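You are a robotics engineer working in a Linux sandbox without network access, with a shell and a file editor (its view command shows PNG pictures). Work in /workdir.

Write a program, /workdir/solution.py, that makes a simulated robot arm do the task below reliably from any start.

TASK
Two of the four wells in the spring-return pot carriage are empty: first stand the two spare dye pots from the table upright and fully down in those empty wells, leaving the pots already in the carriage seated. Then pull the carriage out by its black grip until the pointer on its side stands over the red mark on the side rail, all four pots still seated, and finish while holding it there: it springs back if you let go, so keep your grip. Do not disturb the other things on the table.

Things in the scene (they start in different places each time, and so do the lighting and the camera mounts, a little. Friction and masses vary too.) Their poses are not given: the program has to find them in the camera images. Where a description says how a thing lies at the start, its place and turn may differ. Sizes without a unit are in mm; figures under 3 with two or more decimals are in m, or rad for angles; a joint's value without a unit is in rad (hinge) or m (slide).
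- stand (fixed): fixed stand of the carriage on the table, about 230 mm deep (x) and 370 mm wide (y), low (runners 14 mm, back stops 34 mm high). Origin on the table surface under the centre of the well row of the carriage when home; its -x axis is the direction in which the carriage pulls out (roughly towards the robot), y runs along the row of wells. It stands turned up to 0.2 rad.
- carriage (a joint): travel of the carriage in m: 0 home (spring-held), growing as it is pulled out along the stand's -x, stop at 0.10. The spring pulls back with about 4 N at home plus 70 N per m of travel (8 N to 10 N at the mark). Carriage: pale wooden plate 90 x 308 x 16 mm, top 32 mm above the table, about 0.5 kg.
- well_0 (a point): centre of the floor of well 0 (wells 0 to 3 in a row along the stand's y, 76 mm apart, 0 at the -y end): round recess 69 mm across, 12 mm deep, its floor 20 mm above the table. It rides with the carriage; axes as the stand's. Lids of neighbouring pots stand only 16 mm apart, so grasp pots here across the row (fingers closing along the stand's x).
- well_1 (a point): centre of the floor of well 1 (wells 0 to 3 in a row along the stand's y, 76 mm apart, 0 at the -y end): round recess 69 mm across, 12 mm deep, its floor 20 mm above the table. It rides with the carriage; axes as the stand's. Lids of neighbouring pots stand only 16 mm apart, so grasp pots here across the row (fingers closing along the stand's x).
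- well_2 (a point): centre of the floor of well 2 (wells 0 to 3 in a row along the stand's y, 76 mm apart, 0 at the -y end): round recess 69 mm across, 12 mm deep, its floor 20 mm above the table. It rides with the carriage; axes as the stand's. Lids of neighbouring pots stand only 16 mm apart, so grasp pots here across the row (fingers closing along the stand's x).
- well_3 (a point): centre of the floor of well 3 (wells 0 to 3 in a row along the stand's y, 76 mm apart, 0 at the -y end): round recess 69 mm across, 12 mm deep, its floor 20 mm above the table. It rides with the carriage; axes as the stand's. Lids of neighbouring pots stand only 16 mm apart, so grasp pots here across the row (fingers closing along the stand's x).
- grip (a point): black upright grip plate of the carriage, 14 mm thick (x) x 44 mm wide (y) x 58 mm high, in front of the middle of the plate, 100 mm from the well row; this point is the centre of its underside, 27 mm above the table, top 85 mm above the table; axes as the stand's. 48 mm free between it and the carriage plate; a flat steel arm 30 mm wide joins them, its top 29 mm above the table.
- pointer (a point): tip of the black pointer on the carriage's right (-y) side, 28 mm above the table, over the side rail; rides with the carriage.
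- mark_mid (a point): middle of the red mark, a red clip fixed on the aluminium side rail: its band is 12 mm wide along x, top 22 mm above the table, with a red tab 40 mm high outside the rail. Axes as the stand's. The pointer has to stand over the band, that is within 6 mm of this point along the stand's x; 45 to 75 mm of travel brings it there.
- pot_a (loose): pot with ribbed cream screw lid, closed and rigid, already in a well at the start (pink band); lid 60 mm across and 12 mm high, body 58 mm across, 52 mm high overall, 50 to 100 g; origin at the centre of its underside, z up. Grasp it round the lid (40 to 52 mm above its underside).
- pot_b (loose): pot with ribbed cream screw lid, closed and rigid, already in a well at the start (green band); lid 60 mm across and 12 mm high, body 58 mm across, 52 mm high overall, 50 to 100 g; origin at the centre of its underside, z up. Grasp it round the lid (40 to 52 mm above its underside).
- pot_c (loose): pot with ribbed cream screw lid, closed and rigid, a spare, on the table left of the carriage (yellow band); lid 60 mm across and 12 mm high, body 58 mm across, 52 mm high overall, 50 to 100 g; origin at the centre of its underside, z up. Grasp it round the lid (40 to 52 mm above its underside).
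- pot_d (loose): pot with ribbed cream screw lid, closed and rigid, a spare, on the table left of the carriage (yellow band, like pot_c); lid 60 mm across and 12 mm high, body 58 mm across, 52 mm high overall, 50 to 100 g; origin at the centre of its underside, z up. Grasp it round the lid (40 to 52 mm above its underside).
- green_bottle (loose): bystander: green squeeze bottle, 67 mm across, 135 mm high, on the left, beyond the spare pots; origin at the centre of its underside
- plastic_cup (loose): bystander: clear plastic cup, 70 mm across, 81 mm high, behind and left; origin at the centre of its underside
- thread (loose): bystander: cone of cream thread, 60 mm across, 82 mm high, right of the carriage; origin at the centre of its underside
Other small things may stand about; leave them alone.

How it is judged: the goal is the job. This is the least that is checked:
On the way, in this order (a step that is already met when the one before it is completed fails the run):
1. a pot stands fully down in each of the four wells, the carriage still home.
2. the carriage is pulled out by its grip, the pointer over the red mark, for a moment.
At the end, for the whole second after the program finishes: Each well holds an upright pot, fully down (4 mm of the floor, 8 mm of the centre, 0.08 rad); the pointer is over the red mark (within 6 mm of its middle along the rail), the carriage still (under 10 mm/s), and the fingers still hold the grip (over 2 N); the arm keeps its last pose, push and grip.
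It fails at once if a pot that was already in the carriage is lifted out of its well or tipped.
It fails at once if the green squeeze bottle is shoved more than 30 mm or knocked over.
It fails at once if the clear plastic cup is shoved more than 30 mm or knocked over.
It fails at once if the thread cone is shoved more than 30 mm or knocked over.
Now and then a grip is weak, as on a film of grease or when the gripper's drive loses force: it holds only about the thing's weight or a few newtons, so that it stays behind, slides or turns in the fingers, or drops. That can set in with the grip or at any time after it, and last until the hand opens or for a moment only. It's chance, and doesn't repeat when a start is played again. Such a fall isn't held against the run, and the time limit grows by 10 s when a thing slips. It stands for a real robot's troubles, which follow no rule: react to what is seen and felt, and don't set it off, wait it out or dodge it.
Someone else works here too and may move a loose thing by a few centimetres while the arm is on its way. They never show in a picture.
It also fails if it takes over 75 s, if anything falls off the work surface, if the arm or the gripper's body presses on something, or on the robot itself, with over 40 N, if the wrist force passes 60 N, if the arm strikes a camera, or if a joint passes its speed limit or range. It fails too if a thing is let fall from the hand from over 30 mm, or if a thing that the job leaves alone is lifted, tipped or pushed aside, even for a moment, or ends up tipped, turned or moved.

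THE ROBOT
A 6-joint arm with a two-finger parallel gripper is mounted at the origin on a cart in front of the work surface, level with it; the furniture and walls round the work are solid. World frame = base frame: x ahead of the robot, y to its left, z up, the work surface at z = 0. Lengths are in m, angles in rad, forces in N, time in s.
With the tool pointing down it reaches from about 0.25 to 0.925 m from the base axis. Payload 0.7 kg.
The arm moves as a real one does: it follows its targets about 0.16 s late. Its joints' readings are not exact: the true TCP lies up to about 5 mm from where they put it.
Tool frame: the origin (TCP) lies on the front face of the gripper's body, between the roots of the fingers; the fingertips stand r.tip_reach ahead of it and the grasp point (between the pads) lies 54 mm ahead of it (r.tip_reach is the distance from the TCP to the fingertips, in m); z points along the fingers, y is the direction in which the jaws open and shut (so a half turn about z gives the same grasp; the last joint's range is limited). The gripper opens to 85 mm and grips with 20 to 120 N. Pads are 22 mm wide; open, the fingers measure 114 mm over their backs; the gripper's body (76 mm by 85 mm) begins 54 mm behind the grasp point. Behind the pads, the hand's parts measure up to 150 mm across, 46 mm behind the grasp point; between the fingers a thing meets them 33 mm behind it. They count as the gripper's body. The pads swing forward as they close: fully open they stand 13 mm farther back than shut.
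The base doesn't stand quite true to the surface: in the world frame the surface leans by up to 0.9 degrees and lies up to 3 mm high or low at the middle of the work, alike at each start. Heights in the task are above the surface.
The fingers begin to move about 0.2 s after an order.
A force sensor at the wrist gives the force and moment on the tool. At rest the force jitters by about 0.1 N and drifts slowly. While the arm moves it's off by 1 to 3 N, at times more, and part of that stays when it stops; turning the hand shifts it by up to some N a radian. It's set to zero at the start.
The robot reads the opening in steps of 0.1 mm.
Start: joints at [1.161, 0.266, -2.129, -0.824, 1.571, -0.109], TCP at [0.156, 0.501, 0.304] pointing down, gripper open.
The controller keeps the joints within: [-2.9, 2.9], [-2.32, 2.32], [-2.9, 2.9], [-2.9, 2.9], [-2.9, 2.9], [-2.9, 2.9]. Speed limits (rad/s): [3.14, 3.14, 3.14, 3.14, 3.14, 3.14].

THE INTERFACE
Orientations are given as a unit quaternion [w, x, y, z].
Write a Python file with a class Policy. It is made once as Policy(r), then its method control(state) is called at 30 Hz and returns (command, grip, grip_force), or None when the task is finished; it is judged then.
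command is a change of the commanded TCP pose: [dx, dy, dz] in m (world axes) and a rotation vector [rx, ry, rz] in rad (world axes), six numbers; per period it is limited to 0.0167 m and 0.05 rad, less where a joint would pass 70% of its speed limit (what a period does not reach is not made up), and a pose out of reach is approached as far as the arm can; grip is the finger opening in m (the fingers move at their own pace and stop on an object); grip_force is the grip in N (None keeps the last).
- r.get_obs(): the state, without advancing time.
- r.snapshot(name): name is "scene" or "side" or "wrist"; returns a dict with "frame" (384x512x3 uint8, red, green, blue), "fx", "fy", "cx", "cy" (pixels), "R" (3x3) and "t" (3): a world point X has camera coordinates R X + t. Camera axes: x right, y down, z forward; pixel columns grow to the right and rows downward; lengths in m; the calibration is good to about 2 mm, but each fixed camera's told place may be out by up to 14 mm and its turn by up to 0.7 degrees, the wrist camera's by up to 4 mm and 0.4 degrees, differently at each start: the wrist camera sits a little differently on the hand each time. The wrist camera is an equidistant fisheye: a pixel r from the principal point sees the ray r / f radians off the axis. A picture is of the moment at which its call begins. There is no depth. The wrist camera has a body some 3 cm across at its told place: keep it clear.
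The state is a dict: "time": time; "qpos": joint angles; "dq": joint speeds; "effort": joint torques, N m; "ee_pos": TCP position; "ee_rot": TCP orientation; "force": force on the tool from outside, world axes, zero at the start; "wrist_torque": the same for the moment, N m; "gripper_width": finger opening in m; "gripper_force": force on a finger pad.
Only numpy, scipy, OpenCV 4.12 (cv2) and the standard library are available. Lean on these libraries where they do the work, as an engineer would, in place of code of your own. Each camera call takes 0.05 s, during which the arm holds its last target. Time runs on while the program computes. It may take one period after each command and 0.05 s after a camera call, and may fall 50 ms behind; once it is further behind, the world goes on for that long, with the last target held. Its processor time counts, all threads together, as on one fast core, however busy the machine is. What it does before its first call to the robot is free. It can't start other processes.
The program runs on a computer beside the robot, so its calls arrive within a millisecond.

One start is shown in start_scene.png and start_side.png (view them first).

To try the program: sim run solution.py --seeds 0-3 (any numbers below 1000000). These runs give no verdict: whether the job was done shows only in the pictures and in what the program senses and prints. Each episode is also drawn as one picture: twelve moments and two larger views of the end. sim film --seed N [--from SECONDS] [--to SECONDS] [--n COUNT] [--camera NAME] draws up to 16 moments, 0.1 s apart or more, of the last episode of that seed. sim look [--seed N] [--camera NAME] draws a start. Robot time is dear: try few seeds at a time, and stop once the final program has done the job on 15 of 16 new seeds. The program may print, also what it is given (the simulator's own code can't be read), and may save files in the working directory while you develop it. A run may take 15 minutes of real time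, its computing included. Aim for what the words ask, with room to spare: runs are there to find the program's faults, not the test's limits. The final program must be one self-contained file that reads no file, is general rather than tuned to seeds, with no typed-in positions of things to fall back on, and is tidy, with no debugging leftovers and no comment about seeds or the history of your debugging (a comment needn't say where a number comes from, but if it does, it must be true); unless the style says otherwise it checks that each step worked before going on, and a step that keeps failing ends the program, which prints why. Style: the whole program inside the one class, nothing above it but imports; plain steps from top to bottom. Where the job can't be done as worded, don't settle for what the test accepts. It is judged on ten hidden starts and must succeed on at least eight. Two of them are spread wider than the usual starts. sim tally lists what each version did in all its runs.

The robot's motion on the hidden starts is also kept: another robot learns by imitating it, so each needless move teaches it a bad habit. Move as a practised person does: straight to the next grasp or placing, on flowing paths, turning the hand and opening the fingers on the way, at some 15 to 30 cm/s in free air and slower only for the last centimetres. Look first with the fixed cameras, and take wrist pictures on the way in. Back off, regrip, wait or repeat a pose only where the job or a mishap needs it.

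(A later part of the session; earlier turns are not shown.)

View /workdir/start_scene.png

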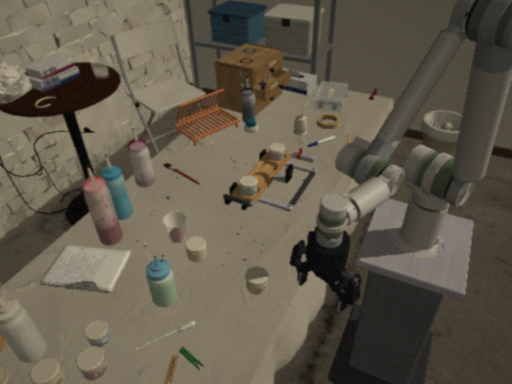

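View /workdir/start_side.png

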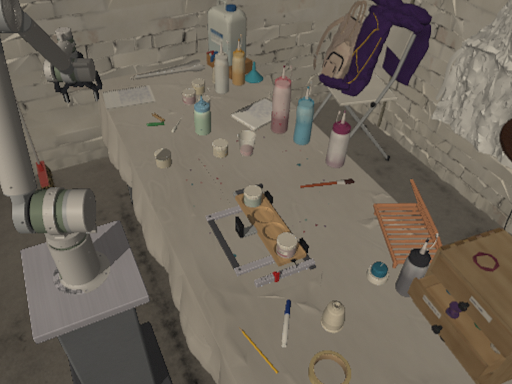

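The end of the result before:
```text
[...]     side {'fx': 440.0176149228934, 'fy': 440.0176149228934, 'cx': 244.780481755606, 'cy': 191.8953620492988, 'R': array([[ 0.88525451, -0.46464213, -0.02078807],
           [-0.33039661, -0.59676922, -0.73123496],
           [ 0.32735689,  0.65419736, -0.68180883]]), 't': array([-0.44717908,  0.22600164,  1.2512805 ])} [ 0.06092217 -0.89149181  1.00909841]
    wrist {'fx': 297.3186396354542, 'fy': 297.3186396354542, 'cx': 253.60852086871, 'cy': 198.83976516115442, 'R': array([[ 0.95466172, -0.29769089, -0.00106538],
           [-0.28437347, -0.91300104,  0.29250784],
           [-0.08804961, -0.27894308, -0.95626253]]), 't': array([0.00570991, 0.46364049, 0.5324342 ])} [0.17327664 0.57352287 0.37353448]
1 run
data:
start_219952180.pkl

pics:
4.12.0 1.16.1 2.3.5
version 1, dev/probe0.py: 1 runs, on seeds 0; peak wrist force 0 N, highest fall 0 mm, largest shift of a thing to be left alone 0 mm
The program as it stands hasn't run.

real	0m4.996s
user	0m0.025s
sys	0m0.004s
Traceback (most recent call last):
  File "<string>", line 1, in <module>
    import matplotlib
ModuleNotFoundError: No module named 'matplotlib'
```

```bash
cd /workdir; cat > dev/v.py <<'E'
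import pickle,glob,cv2,numpy as np
d=pickle.load(open(sorted(glob.glob('data/start*'))[0],'rb'))
for n in ('scene','side','wrist'):
    cv2.imwrite(f'pics/{n}_big.png',cv2.resize(d[n]['frame'][...,::-1],None,fx=2.5,fy=2.5,interpolation=cv2.INTER_CUBIC))
cv2.imwrite('pics/crop.png',np.vstack([cv2.resize(d['scene']['frame'][120:320,130:350,::-1],None,fx=4,fy=4,interpolation=cv2.INTER_CUBIC),cv2.resize(d['side']['frame'][110:310,130:350,::-1],None,fx=4,fy=4,interpolation=cv2.INTER_CUBIC)]))
E
python3 dev/v.py; sim look --seed 1; sim look --seed 2 --camera side; ls pics
```

View /workdir/pics/crop.png

View /workdir/pics/wrist_big.png

```text
picture: /workdir/pics/look_1.png
picture: /workdir/pics/look_2.png
crop.png
look_1.png
look_2.png
scene_big.png
side_big.png
wrist_big.png
```

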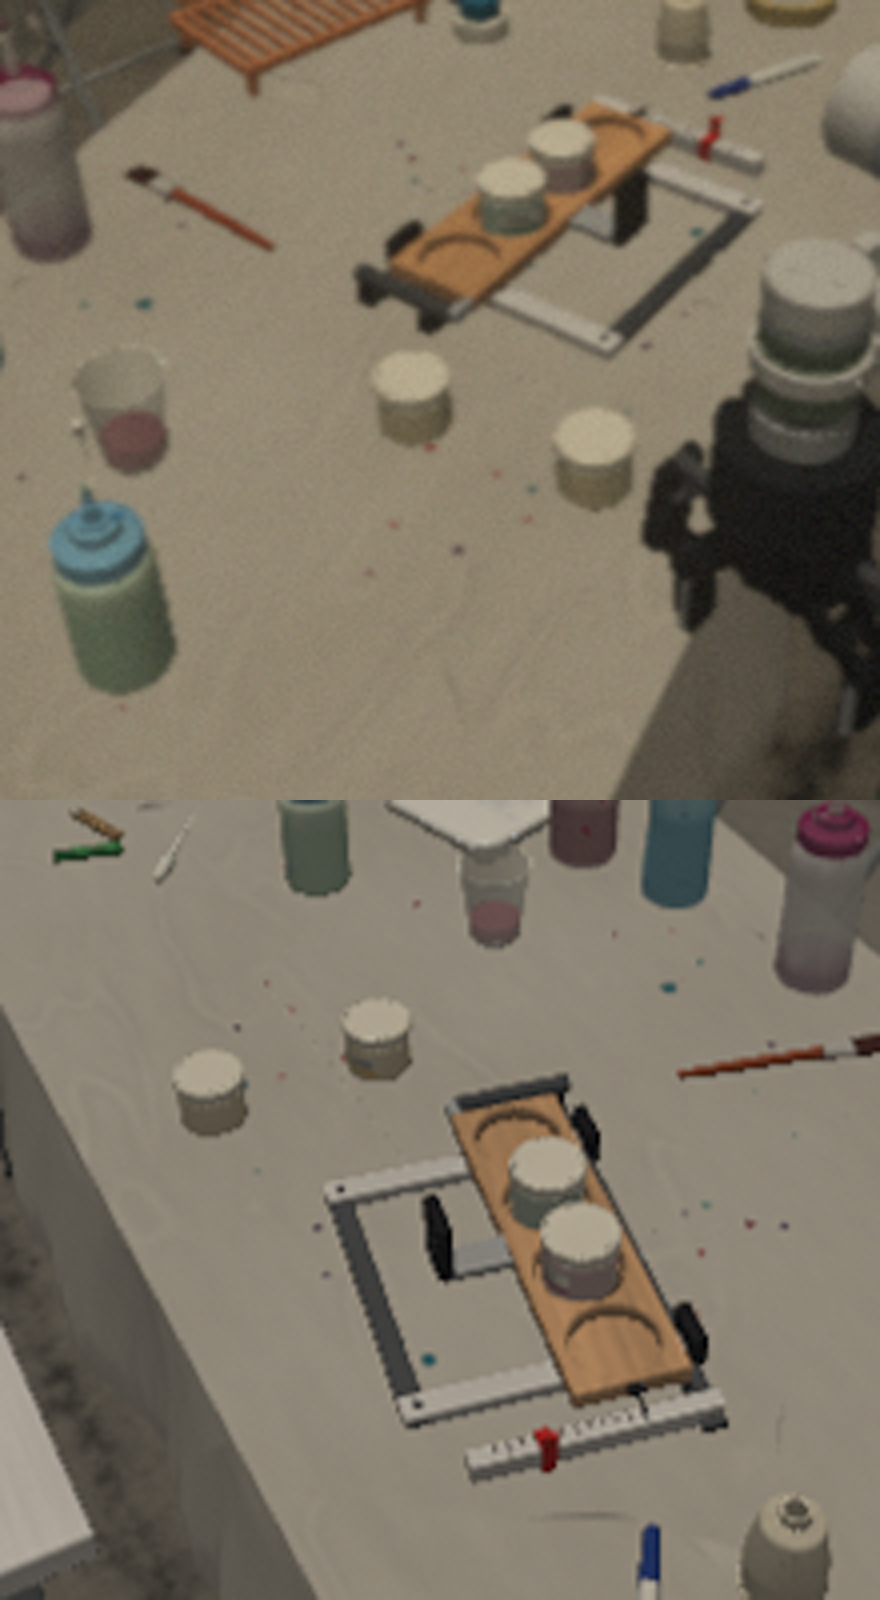

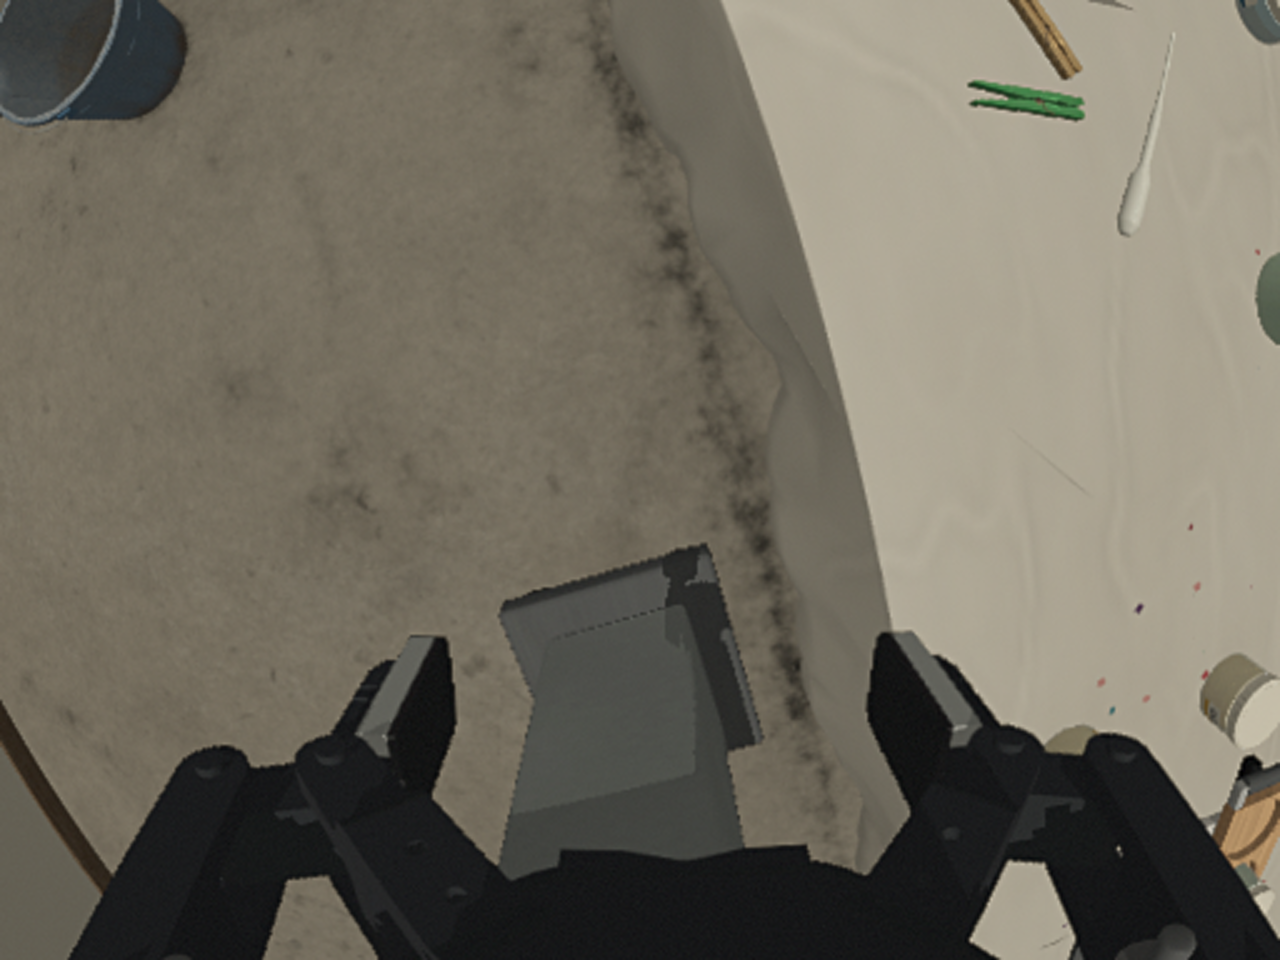

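```bash
cd /workdir; python3 -c "
import cv2
print(cv2.imread('pics/look_1.png').shape,cv2.imread('pics/look_2.png').shape)"; for i in $(seq 1 12); do sim look --seed $i --camera side >/dev/null; mv pics/look_$i.png data/side_$i.png; sim look --seed $i --camera scene >/dev/null; mv pics/look_$i.png data/scene_$i.png; done; python3 -c "
import cv2,numpy as np
for c in ('side','scene'):
    im=[cv2.imread(f'data/{c}_{i}.png') for i in range(1,13)]
    print(im[0].shape)
    cv2.imwrite(f'pics/m_{c}.png',np.vstack([np.hstack(im[i:i+3]) for i in range(0,12,3)]))
"
```

View /workdir/pics/m_side.png

View /workdir/pics/m_scene.png

```text
(384, 512, 3) (384, 512, 3)
(384, 512, 3)
mv: cannot stat 'pics/look_1.png': No such file or directory
mv: cannot stat 'pics/look_2.png': No such file or directory
mv: cannot stat 'pics/look_3.png': No such file or directory
mv: cannot stat 'pics/look_4.png': No such file or directory
mv: cannot stat 'pics/look_5.png': No such file or directory
mv: cannot stat 'pics/look_6.png': No such file or directory
mv: cannot stat 'pics/look_7.png': No such file or directory
mv: cannot stat 'pics/look_8.png': No such file or directory
mv: cannot stat 'pics/look_9.png': No such file or directory
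mv: cannot stat 'pics/look_10.png': No such file or directory
mv: cannot stat 'pics/look_11.png': No such file or directory
mv: cannot stat 'pics/look_12.png': No such file or directory
[ WARN:0@0.143] global loadsave.cpp:275 findDecoder imread_('data/scene_1.png'): can't open/read file: check file path/integrity
[ WARN:0@0.143] global loadsave.cpp:275 findDecoder imread_('data/scene_2.png'): can't open/read file: check file path/integrity
[ WARN:0@0.143] global loadsave.cpp:275 findDecoder imread_('data/scene_3.png'): can't open/read file: check file path/integrity
[ WARN:0@0.143] global loadsave.cpp:275 findDecoder imread_('data/scene_4.png'): can't open/read file: check file path/integrity
[ WARN:0@0.143] global loadsave.cpp:275 findDecoder imread_('data/scene_5.png'): can't open/read file: check file path/integrity
[ WARN:0@0.143] global loadsave.cpp:275 findDecoder imread_('data/scene_6.png'): can't open/read file: check file path/integrity
[ WARN:0@0.143] global loadsave.cpp:275 findDecoder imread_('data/scene_7.png'): can't open/read file: check file path/integrity
[ WARN:0@0.143] global loadsave.cpp:275 findDecoder imread_('data/scene_8.png'): can't open/read file: check file path/integrity
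[ WARN:0@0.143] global loadsave.cpp:275 findDecoder imread_('data/scene_9.png'): can't open/read file: check file path/integrity
[ WARN:0@0.143] global loadsave.cpp:275 findDecoder imread_('data/scene_10.png'): can't open/read file: check file path/integrity
[ WARN:0@0.143] global loadsave.cpp:275 findDecoder imread_('data/scene_11.png'): can't open/read file: check file path/integrity
[ WARN:0@0.143] global loadsave.cpp:275 findDecoder imread_('data/scene_12.png'): can't open/read file: check file path/integrity
Traceback (most recent call last):
  File "<string>", line 5, in <module>
    print(im[0].shape)
          ^^^^^^^^^^^
AttributeError: 'NoneType' object has no attribute 'shape'
```

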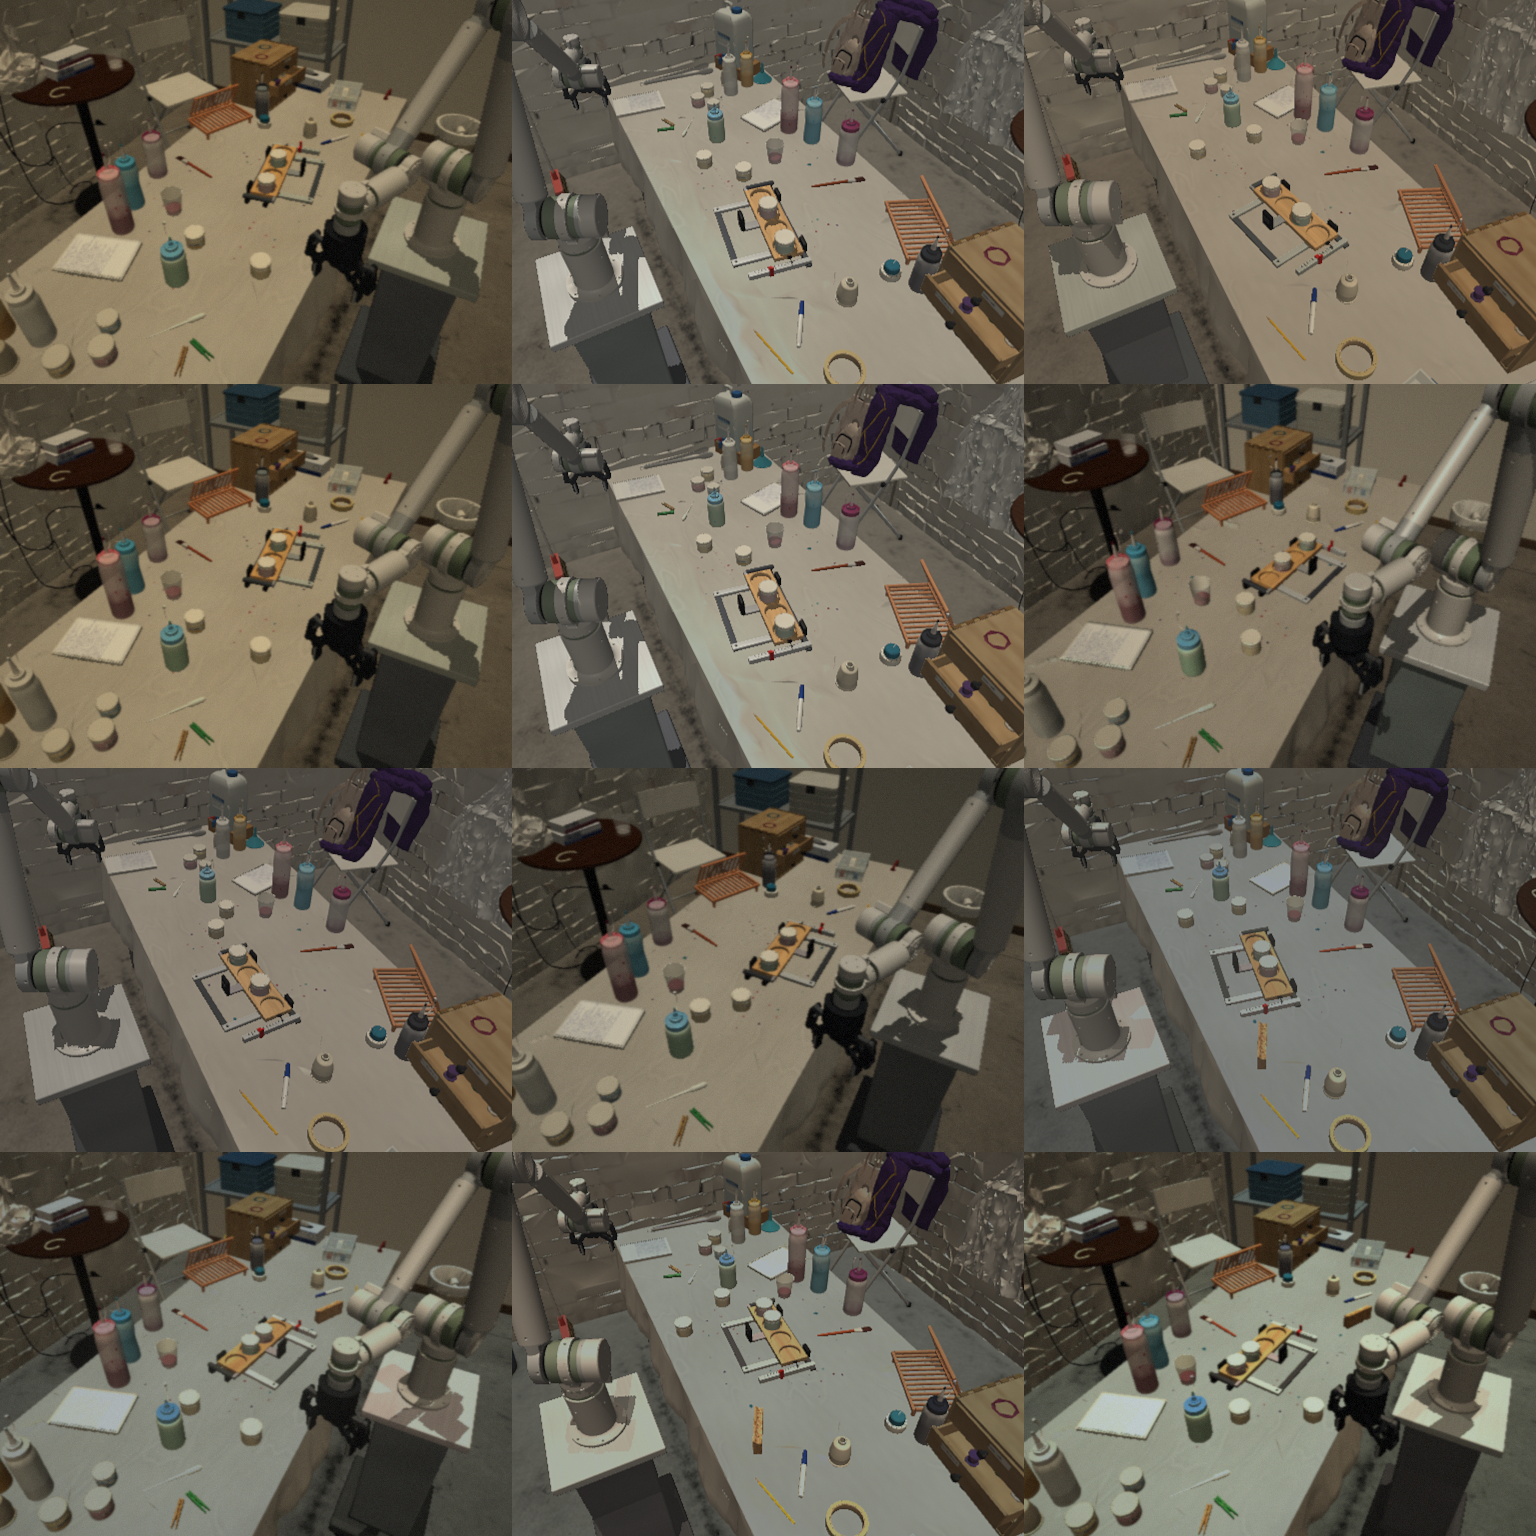

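```text
The path /workdir/pics/m_scene.png does not exist. Please provide a valid path.
```

```bash
cd /workdir; rm -f pics/look_* data/side_*; cat > dev/lib.py <<'E'
import pickle,glob,cv2,numpy as np
def proj(c,X,fish=False):
    P=X@np.array(c['R']).T+c['t']
    if fish:
        r=np.hypot(P[...,0],P[...,1])+1e-9; k=np.arctan2(r,P[...,2])/r
    else: k=1/P[...,2]
    return np.stack([c['fx']*P[...,0]*k+c['cx'],c['fy']*P[...,1]*k+c['cy']],-1).astype(np.float32)
def ortho(c,z,x0,x1,y0,y1,s,fish=False,yaw=0,org=(0,0)):
    # rows: x decreasing; cols: y decreasing
    xs=np.arange(x1,x0,-s); ys=np.arange(y1,y0,-s)
    X,Y=np.meshgrid(xs,ys,indexing='ij')
    P=np.stack([org[0]+np.cos(yaw)*X-np.sin(yaw)*Y,org[1]+np.sin(yaw)*X+np.cos(yaw)*Y,X*0+z],-1)
    return cv2.remap(c['frame'],proj(c,P,fish),None,cv2.INTER_CUBIC)
def grid(im,x1,y1,s,step=.1):
    im=im.copy()
    for x in np.arange(np.floor(x1/step)*step,x1-im.shape[0]*s,-step):
        v=int(round((x1-x)/s)); cv2.line(im,(0,v),(im.shape[1],v),(0,0,255),1); cv2.putText(im,'%.2f'%x,(0,v-2),0,.4,(255,255,0))
    for y in np.arange(np.floor(y1/step)*step,y1-im.shape[1]*s,-step):
        u=int(round((y1-y)/s)); cv2.line(im,(u,0),(u,im.shape[0]),(0,0,255),1); cv2.putText(im,'%.2f'%y,(u+2,12),0,.4,(255,255,0))
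    return im
E
cat > dev/v.py <<'E'
from lib import *
d=pickle.load(open(sorted(glob.glob('data/start*'))[0],'rb'))
cv2.imwrite('pics/o.png',np.vstack([grid(ortho(d[n],.04,.15,.9,-.5,.9,.001),.9,.9,.001) for n in ('scene','side')])[...,::-1])
E
python3 dev/v.py
```

View /workdir/pics/o.png

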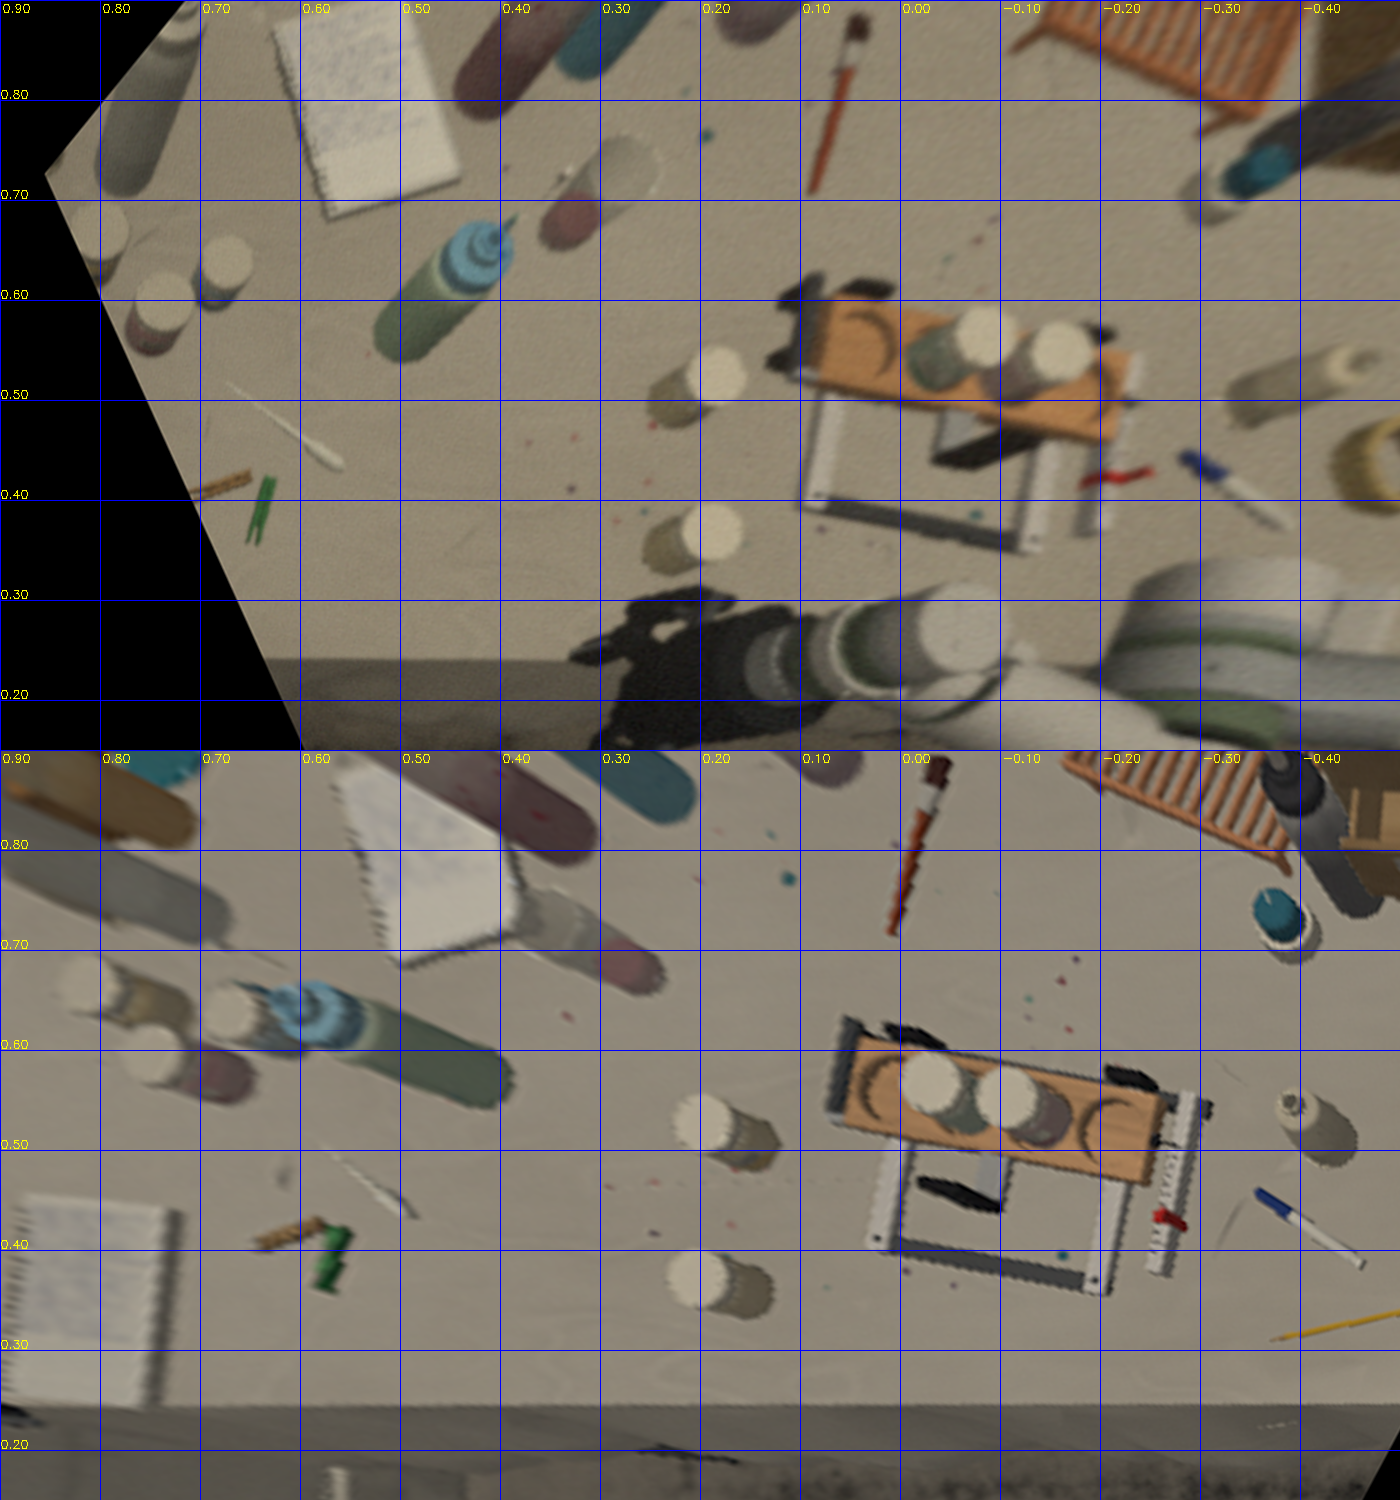

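```bash
cd /workdir; cat > dev/probe1.py <<'E'
import numpy as np, cv2, pickle, os, time
from scipy.spatial.transform import Rotation as Rot
class Policy:
    def __init__(s,r):
        s.r=r; o=r.get_obs(); s.st=o
        R=Rot.from_quat(o['ee_rot'],scalar_first=True); s.R=R; s.p=o['ee_pos'].copy()
        M=R.as_matrix()
        s.base=np.r_[s.p+.054*M[:,2],np.arctan2(M[1,0],M[0,0]),0]; s.goal=s.base.copy()
        s.moves=[]; s.log=[]; s.pics=[]; s.g=s.script(); s.w=.085
    def rot(s,q): return Rot.from_euler('ZYX',[q[3],q[4],np.pi])
    def go(s,q,T,snap=0):
        s.moves.append((s.st['time'],T,np.array(q)-s.goal)); s.goal=np.array(q,float)
        t0=s.st['time']; k=0
        while s.st['time']<t0+T+.45:
            k+=1
            if snap and k%snap==0: s.snap()
            yield
        s.snap()
    def snap(s,n='wrist'):
        o=s.r.get_obs(); c=s.r.snapshot(n); c['obs']=o; c['name']=n; s.pics.append(c)
    def script(s):
        y=-np.pi/2-.18
        yield from s.go([.37,.195,.16,y,0],3.6,12)
        yield from s.go([.37,.195,.10,y,0],.6)
        yield from s.go([.52,.19,.12,y,0],1)
        yield from s.go([.555,.03,.14,y,0],1,10)
        yield from s.go([.52,-.19,.14,y,0],1.5,8)
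        yield from s.go([.44,-.06,.14,y,-.45],1.2)
        s.snap('side');s.snap('scene')
        pickle.dump((s.log,s.pics),open('/workdir/data/fly.pkl','wb'))
    def control(s,st):
        s.st=st
        try: next(s.g)
        except StopIteration: return None
        t=s.r.get_obs()['time']+1/30
        q=s.base.copy()
        for t0,T,d in s.moves:
            u=np.clip((t-t0)/T,0,1); q+=d*u**3*(10-15*u+6*u*u)
        R=s.rot(q); p=q[:3]-.054*R.as_matrix()[:,2]
        dp=p-s.p; dp*=min(1,.0165/(np.linalg.norm(dp)+1e-12))
        dr=(R*s.R.inv()).as_rotvec(); dr*=min(1,.0495/(np.linalg.norm(dr)+1e-12))
        s.p=s.p+dp; s.R=Rot.from_rotvec(dr)*s.R
        s.log.append((st,s.p.copy(),s.R.as_quat(scalar_first=True),t))
        return np.r_[dp,dr],s.w,None
E
time sim run dev/probe1.py --seeds 0; cat > dev/v.py <<'E'
from lib import *
from scipy.spatial.transform import Rotation as Rot
np.set_printoptions(precision=4,suppress=True,linewidth=200)
log,pics=pickle.load(open('data/fly.pkl','rb'))
for st,p,q,t in log[::6]:
    print('%.2f'%st['time'],p,(st['ee_pos']-p)*1000,(Rot.from_quat(st['ee_rot'],scalar_first=True)*Rot.from_quat(q,scalar_first=True).inv()).as_rotvec(),st['force'].round(1),st['qpos'][[0,4,5]])
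for c in pics:
    if c['name']=='wrist':
        o=c['obs'];M=Rot.from_quat(o['ee_rot'],scalar_first=True).as_matrix()
        print('%.2f'%o['time'],M.T@(-c['R'].T@c['t']-o['ee_pos']),(c['R']@M)[2])
im=[c['frame'] for c in pics]; print(len(im))
im=im[3:]
while len(im)%4: im.append(im[0]*0)
cv2.imwrite('pics/o.png',np.vstack([np.hstack(im[i:i+4]) for i in range(0,len(im),4)])[...,::-1])
E
python3 dev/v.py
```

View /workdir/pics/o.png

```text
seed 0: ran (13.07 s)
  peaks (forces smoothed over 0.04 s; joint_speed as a share of its limit): {'wrist_N': 1.44, 'joint_speed': 0.36}
seed 0 drawn, picture: /workdir/pics/film_2_0.png
1 run
0.00 [0.1554 0.5012 0.3034] [0.0267 0.0674 0.0007] [-0.0012  0.0005  0.    ] [0. 0. 0.] [ 1.1609  1.5708 -0.1091]
0.20 [0.156  0.5004 0.3032] [-0.5015  0.8035  0.2012] [-0.0013  0.0005  0.0074] [-0.2 -0.1 -0.2] [ 1.1609  1.5708 -0.1091]
0.45 [0.1596 0.4952 0.3017] [-3.9921  5.6577  1.7679] [ 0.0012 -0.0006  0.0453] [ 0.1 -0.   0.2] [ 1.1603  1.5708 -0.0959]
0.65 [0.1663 0.4857 0.2989] [-6.7084  9.3416  2.9875] [ 0.0012 -0.0006  0.0861] [-0.2  0.7  0.2] [ 1.1489  1.5708 -0.0549]
0.90 [0.1798 0.4664 0.2933] [-10.8045  15.5557   4.91  ] [ 0.0011 -0.0006  0.1494] [ 0.2 -0.7 -0.3] [1.1214 1.5708 0.0445]
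1.10 [0.1948 0.4451 0.287 ] [-14.2863  20.6217   6.3834] [ 0.0012 -0.0008  0.1991] [ 0.6 -0.1 -0.2] [1.0864 1.5708 0.1707]
1.35 [0.2178 0.4122 0.2774] [-17.9255  25.9857   7.9614] [ 0.0009 -0.0007  0.1926] [ 1.2 -0.5 -1.3] [1.0239 1.5708 0.3793]
1.55 [0.2387 0.3823 0.2687] [-20.0164  29.2193   8.9381] [ 0.0011 -0.001   0.2684] [ 1.2 -0.3  0.2] [0.9593 1.5708 0.536 ]
1.80 [0.2664 0.3428 0.2572] [-21.2164  31.0461   9.5152] [ 0.0008 -0.0008  0.2124] [ 1.6 -1.9 -0.5] [0.862  1.5708 0.7916]
2.00 [0.2885 0.3113 0.248 ] [-21.1367  31.1651  11.9398] [ 0.0042 -0.0056  0.2704] [ 1.8 -2.4  0.4] [0.776  1.5708 0.9446]
2.25 [0.3142 0.2746 0.2373] [-19.385   28.74    11.9823] [ 0.0041 -0.0072  0.2123] [ 2.5 -3.6  0.5] [0.6643 1.5705 1.1881]
2.45 [0.3321 0.2491 0.2298] [-17.1139  25.7251  11.1358] [ 0.0034 -0.0078  0.2699] [ 1.2 -2.6 -0.5] [0.5805 1.5705 1.3436]
2.70 [0.3498 0.2238 0.2224] [-13.1368  19.9192   9.3215] [ 0.0025 -0.0071  0.212 ] [ 1.1 -3.7 -0.9] [0.4887 1.5705 1.6067]
2.90 [0.3599 0.2094 0.2182] [-9.6555 14.9877  7.9418] [ 0.002  -0.0073  0.2505] [ 0.8 -4.8  0.3] [0.4322 1.5705 1.7899]
3.15 [0.3672 0.199  0.2152] [-5.1091  8.3806  5.9725] [ 0.002  -0.0067  0.0889] [ 0.1 -4.4 -0.5] [0.3827 1.5705 2.0055]
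3.35 [0.3696 0.1956 0.2142] [-2.227   4.1789  4.4844] [ 0.0018 -0.0061  0.0375] [-0.6 -4.8  0.2] [0.3611 1.5705 2.0684]
3.60 [0.37  0.195 0.214] [-0.2376  0.793   1.3871] [-0.0004 -0.0012  0.0051] [-0.8 -4.  -0.4] [0.3502 1.57   2.0959]
3.80 [0.37  0.195 0.214] [0.0156 0.3391 0.7169] [-0.001  -0.0001  0.0006] [-0.6 -4.1 -0.2] [0.349  1.5699 2.0992]
4.05 [0.37   0.195  0.2127] [0.0536 0.2303 1.8293] [-0.0012  0.0003  0.    ] [-0.7 -4.2 -0.2] [0.3488 1.5698 2.0995]
4.30 [0.37   0.195  0.1871] [ 0.5118  0.3843 24.268 ] [ 0.0001 -0.0033  0.    ] [-0.4 -4.3  0.9] [0.3487 1.5698 2.0995]
4.50 [0.37   0.195  0.1572] [ 0.8186  0.4852 28.3526] [ 0.0002 -0.0035  0.    ] [-0.4 -4.1 -0.3] [0.3487 1.5698 2.0995]
4.70 [0.37  0.195 0.154] [-0.2242  0.1067  4.5122] [-0.0026  0.0041 -0.    ] [-0.8 -4.5 -0.5] [0.3487 1.5698 2.0995]
4.90 [0.37  0.195 0.154] [0.0648 0.2164 0.8646] [-0.0013  0.0007  0.    ] [-0.4 -4.1 -0.1] [0.3487 1.5698 2.0995]
5.10 [0.3708 0.195  0.1541] [-0.5532  0.298   0.9472] [-0.0008 -0.0008  0.    ] [-0.7 -4.2 -0.2] [0.3487 1.5698 2.0995]
5.35 [0.3913 0.1943 0.1568] [-20.5354   0.1047  -2.5529] [-0.002   0.0027 -0.0018] [-1.4 -4.1  0.4] [0.3463 1.5698 2.099 ]
5.55 [0.4403 0.1927 0.1634] [-46.3695   1.0204  -9.1638] [-0.0044  0.0099 -0.0008] [-1.3 -3.8  0.9] [0.3267 1.5698 2.0783]
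5.75 [0.4921 0.1909 0.1703] [-49.8804   1.4477  -9.4409] [-0.0033  0.0075 -0.0014] [-0.4 -4.9  0.2] [0.2918 1.5698 2.044 ]
5.95 [0.518  0.1901 0.1737] [-26.6711   0.6785  -3.1906] [-0.0011 -0.0001 -0.0023] [ 1.1 -4.2  0.7] [0.2619 1.5698 2.015 ]
6.15 [0.52  0.19  0.174] [-4.9248 -0.2979 -0.2099] [-0.0013  0.0001 -0.0021] [-0.2 -4.1  0.2] [0.2489 1.5695 2.0018]
6.35 [0.52  0.19  0.174] [-0.9395  0.0339  0.2855] [-0.0015  0.0008 -0.0005] [-0.5 -4.1  0.1] [0.2477 1.5696 1.999 ]
6.55 [0.5202 0.1892 0.1741] [-0.4426  1.0097  0.3451] [-0.0014  0.0006 -0.0001] [-0.6 -4.2 -0. ] [0.2477 1.5696 1.9985]
6.80 [0.525  0.1673 0.1768] [-4.2067 20.2901 -2.4372] [-0.0015  0.0009  0.0013] [-1.  -3.7 -0. ] [0.2427 1.5696 1.9922]
7.05 [0.5397 0.1    0.1852] [-10.0258  55.4534  -7.8012] [-0.0014  0.0009  0.0018] [-1.  -2.9  0.4] [0.1821 1.5696 1.9311]
7.25 [0.5507 0.0495 0.1916] [-9.5445 47.7336 -7.3107] [-0.0015  0.0033 -0.0003] [-0.8 -3.9 -0.7] [0.074  1.5695 1.8251]
7.50 [0.555 0.03  0.194] [-4.3307 13.2495 -4.2253] [-0.0011  0.0069 -0.0031] [-0.6 -4.8  0.2] [-0.0249  1.5695  1.729 ]
7.75 [0.555 0.03  0.194] [-0.6076  0.7102 -0.6091] [-0.0011  0.0026 -0.0007] [-0.7 -4.  -0.1] [-0.0475  1.5696  1.704 ]
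7.95 [0.555 0.03  0.194] [-0.1842  0.6447  0.1581] [-0.0012  0.0012  0.0007] [-0.4 -3.9 -0.1] [-0.0475  1.5695  1.7025]
8.20 [0.5542 0.0247 0.194 ] [0.8266 5.5363 0.4344] [-0.0012  0.0006  0.0008] [-0.6 -3.9 -0.1] [-0.0482  1.5695  1.7018]
8.45 [ 0.5488 -0.0092  0.194 ] [ 6.5047 28.4803  1.5645] [-0.0013 -0.0014  0.0016] [-0.7 -3.2  0.4] [-0.068   1.5696  1.6812]
8.70 [ 0.539  -0.0708  0.194 ] [ 8.8196 47.1997  1.0396] [-0.0014 -0.0003 -0.0006] [-0.7 -5.8  0.3] [-0.1472  1.5695  1.6042]
8.90 [ 0.5304 -0.1243  0.194 ] [ 9.6953 51.0097  1.1063] [-0.0014 -0.0004  0.0005] [-0.5 -5.  -0.3] [-0.2397  1.5695  1.5106]
9.15 [ 0.5227 -0.1732  0.194 ] [ 5.3073 37.887   1.1751] [-0.0015 -0.0004 -0.0007] [-0.3 -4.3 -0. ] [-0.3556  1.5695  1.3959]
9.40 [ 0.5201 -0.1897  0.194 ] [ 1.1205 12.0464  3.4071] [-0.0035 -0.0045 -0.0024] [-1.2 -4.5  0.7] [-0.4321  1.5695  1.3211]
9.65 [ 0.52  -0.19   0.194] [-0.0459  1.118   1.1545] [-0.0017 -0.0007 -0.0002] [-0.5 -4.6  0.1] [-0.4516  1.5696  1.2994]
9.85 [ 0.52  -0.19   0.194] [0.1095 0.6669 0.6506] [-0.0013  0.0001  0.0007] [-0.4 -4.2  0.2] [-0.4523  1.5696  1.2978]
10.15 [ 0.5167 -0.1832  0.194 ] [ 3.3715 -6.5351  0.5557] [ 0.0172 -0.0028  0.0004] [-0.5 -3.9 -0.1] [-0.4527  1.5683  1.2977]
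10.35 [ 0.5025 -0.1545  0.1937] [ 12.9565 -29.6103  -1.0354] [ 0.0721 -0.0104 -0.0064] [-0.3 -5.7 -0.6] [-0.4395  1.54    1.3174]
10.55 [ 0.4802 -0.1092  0.1925] [ 20.5635 -43.7505  -1.0663] [ 0.1177 -0.0157 -0.0058] [ 0.2 -4.9  0.8] [-0.3737  1.4537  1.3812]
10.75 [ 0.4586 -0.0657  0.1905] [ 20.7501 -42.2576  -0.3749] [ 0.1176 -0.0137 -0.0055] [-0.7 -5.3  1.5] [-0.2668  1.3245  1.4864]
10.95 [ 0.4463 -0.0411  0.1889] [ 12.7005 -25.1217  -0.6557] [ 0.0715 -0.0047 -0.0035] [ 0.  -4.2  0.5] [-0.1561  1.205   1.5998]
11.15 [ 0.4442 -0.0369  0.1886] [ 3.9965 -6.3539 -0.5277] [ 0.0169 -0.0014 -0.0012] [-1.1 -3.5  0.4] [-0.0902  1.1397  1.6709]
11.35 [ 0.4442 -0.0369  0.1886] [ 0.8301 -1.0685  0.035 ] [ 0.0006  0.0001 -0.0012] [-0.8 -4.   0.9] [-0.0746  1.1241  1.6891]
11.55 [ 0.4442 -0.0369  0.1886] [ 0.2924 -0.4095  0.421 ] [-0.0012  0.     -0.0012] [-0.4 -3.9  0.9] [-0.0727  1.1224  1.6912]
0.37 [ 0.0743 -0.0044 -0.0703] [-0.2912 -0.0013  0.9567]
0.82 [ 0.0742 -0.0044 -0.0702] [-0.2912 -0.0013  0.9566]
1.27 [ 0.0742 -0.0044 -0.0702] [-0.2912 -0.0013  0.9567]
1.72 [ 0.0743 -0.0044 -0.0702] [-0.2912 -0.0013  0.9567]
2.17 [ 0.0742 -0.0044 -0.0702] [-0.2912 -0.0013  0.9567]
2.62 [ 0.0742 -0.0044 -0.0703] [-0.2912 -0.0013  0.9567]
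3.07 [ 0.0742 -0.0044 -0.0702] [-0.2912 -0.0013  0.9567]
3.52 [ 0.0742 -0.0044 -0.0702] [-0.2912 -0.0013  0.9567]
3.97 [ 0.0742 -0.0044 -0.0702] [-0.2912 -0.0013  0.9567]
4.05 [ 0.0742 -0.0044 -0.0702] [-0.2912 -0.0013  0.9567]
5.10 [ 0.0742 -0.0044 -0.0702] [-0.2912 -0.0013  0.9567]
6.55 [ 0.0742 -0.0044 -0.0702] [-0.2912 -0.0013  0.9567]
6.90 [ 0.0742 -0.0044 -0.0702] [-0.2912 -0.0013  0.9566]
7.28 [ 0.0742 -0.0044 -0.0702] [-0.2912 -0.0013  0.9567]
7.67 [ 0.0742 -0.0044 -0.0702] [-0.2912 -0.0013  0.9567]
8.02 [ 0.0742 -0.0044 -0.0702] [-0.2912 -0.0013  0.9566]
8.30 [ 0.0742 -0.0044 -0.0702] [-0.2912 -0.0013  0.9566]
8.62 [ 0.0742 -0.0044 -0.0702] [-0.2912 -0.0013  0.9566]
8.93 [ 0.0742 -0.0044 -0.0702] [-0.2913 -0.0013  0.9566]
9.25 [ 0.0742 -0.0044 -0.0702] [-0.2912 -0.0013  0.9567]
9.57 [ 0.0742 -0.0044 -0.0702] [-0.2912 -0.0013  0.9567]
9.88 [ 0.0742 -0.0044 -0.0702] [-0.2912 -0.0013  0.9567]
9.97 [ 0.0742 -0.0044 -0.0702] [-0.2912 -0.0013  0.9567]
11.62 [ 0.0742 -0.0044 -0.0703] [-0.2912 -0.0013  0.9567]
26

real	0m23.200s
user	0m0.032s
sys	0m0.008s
```

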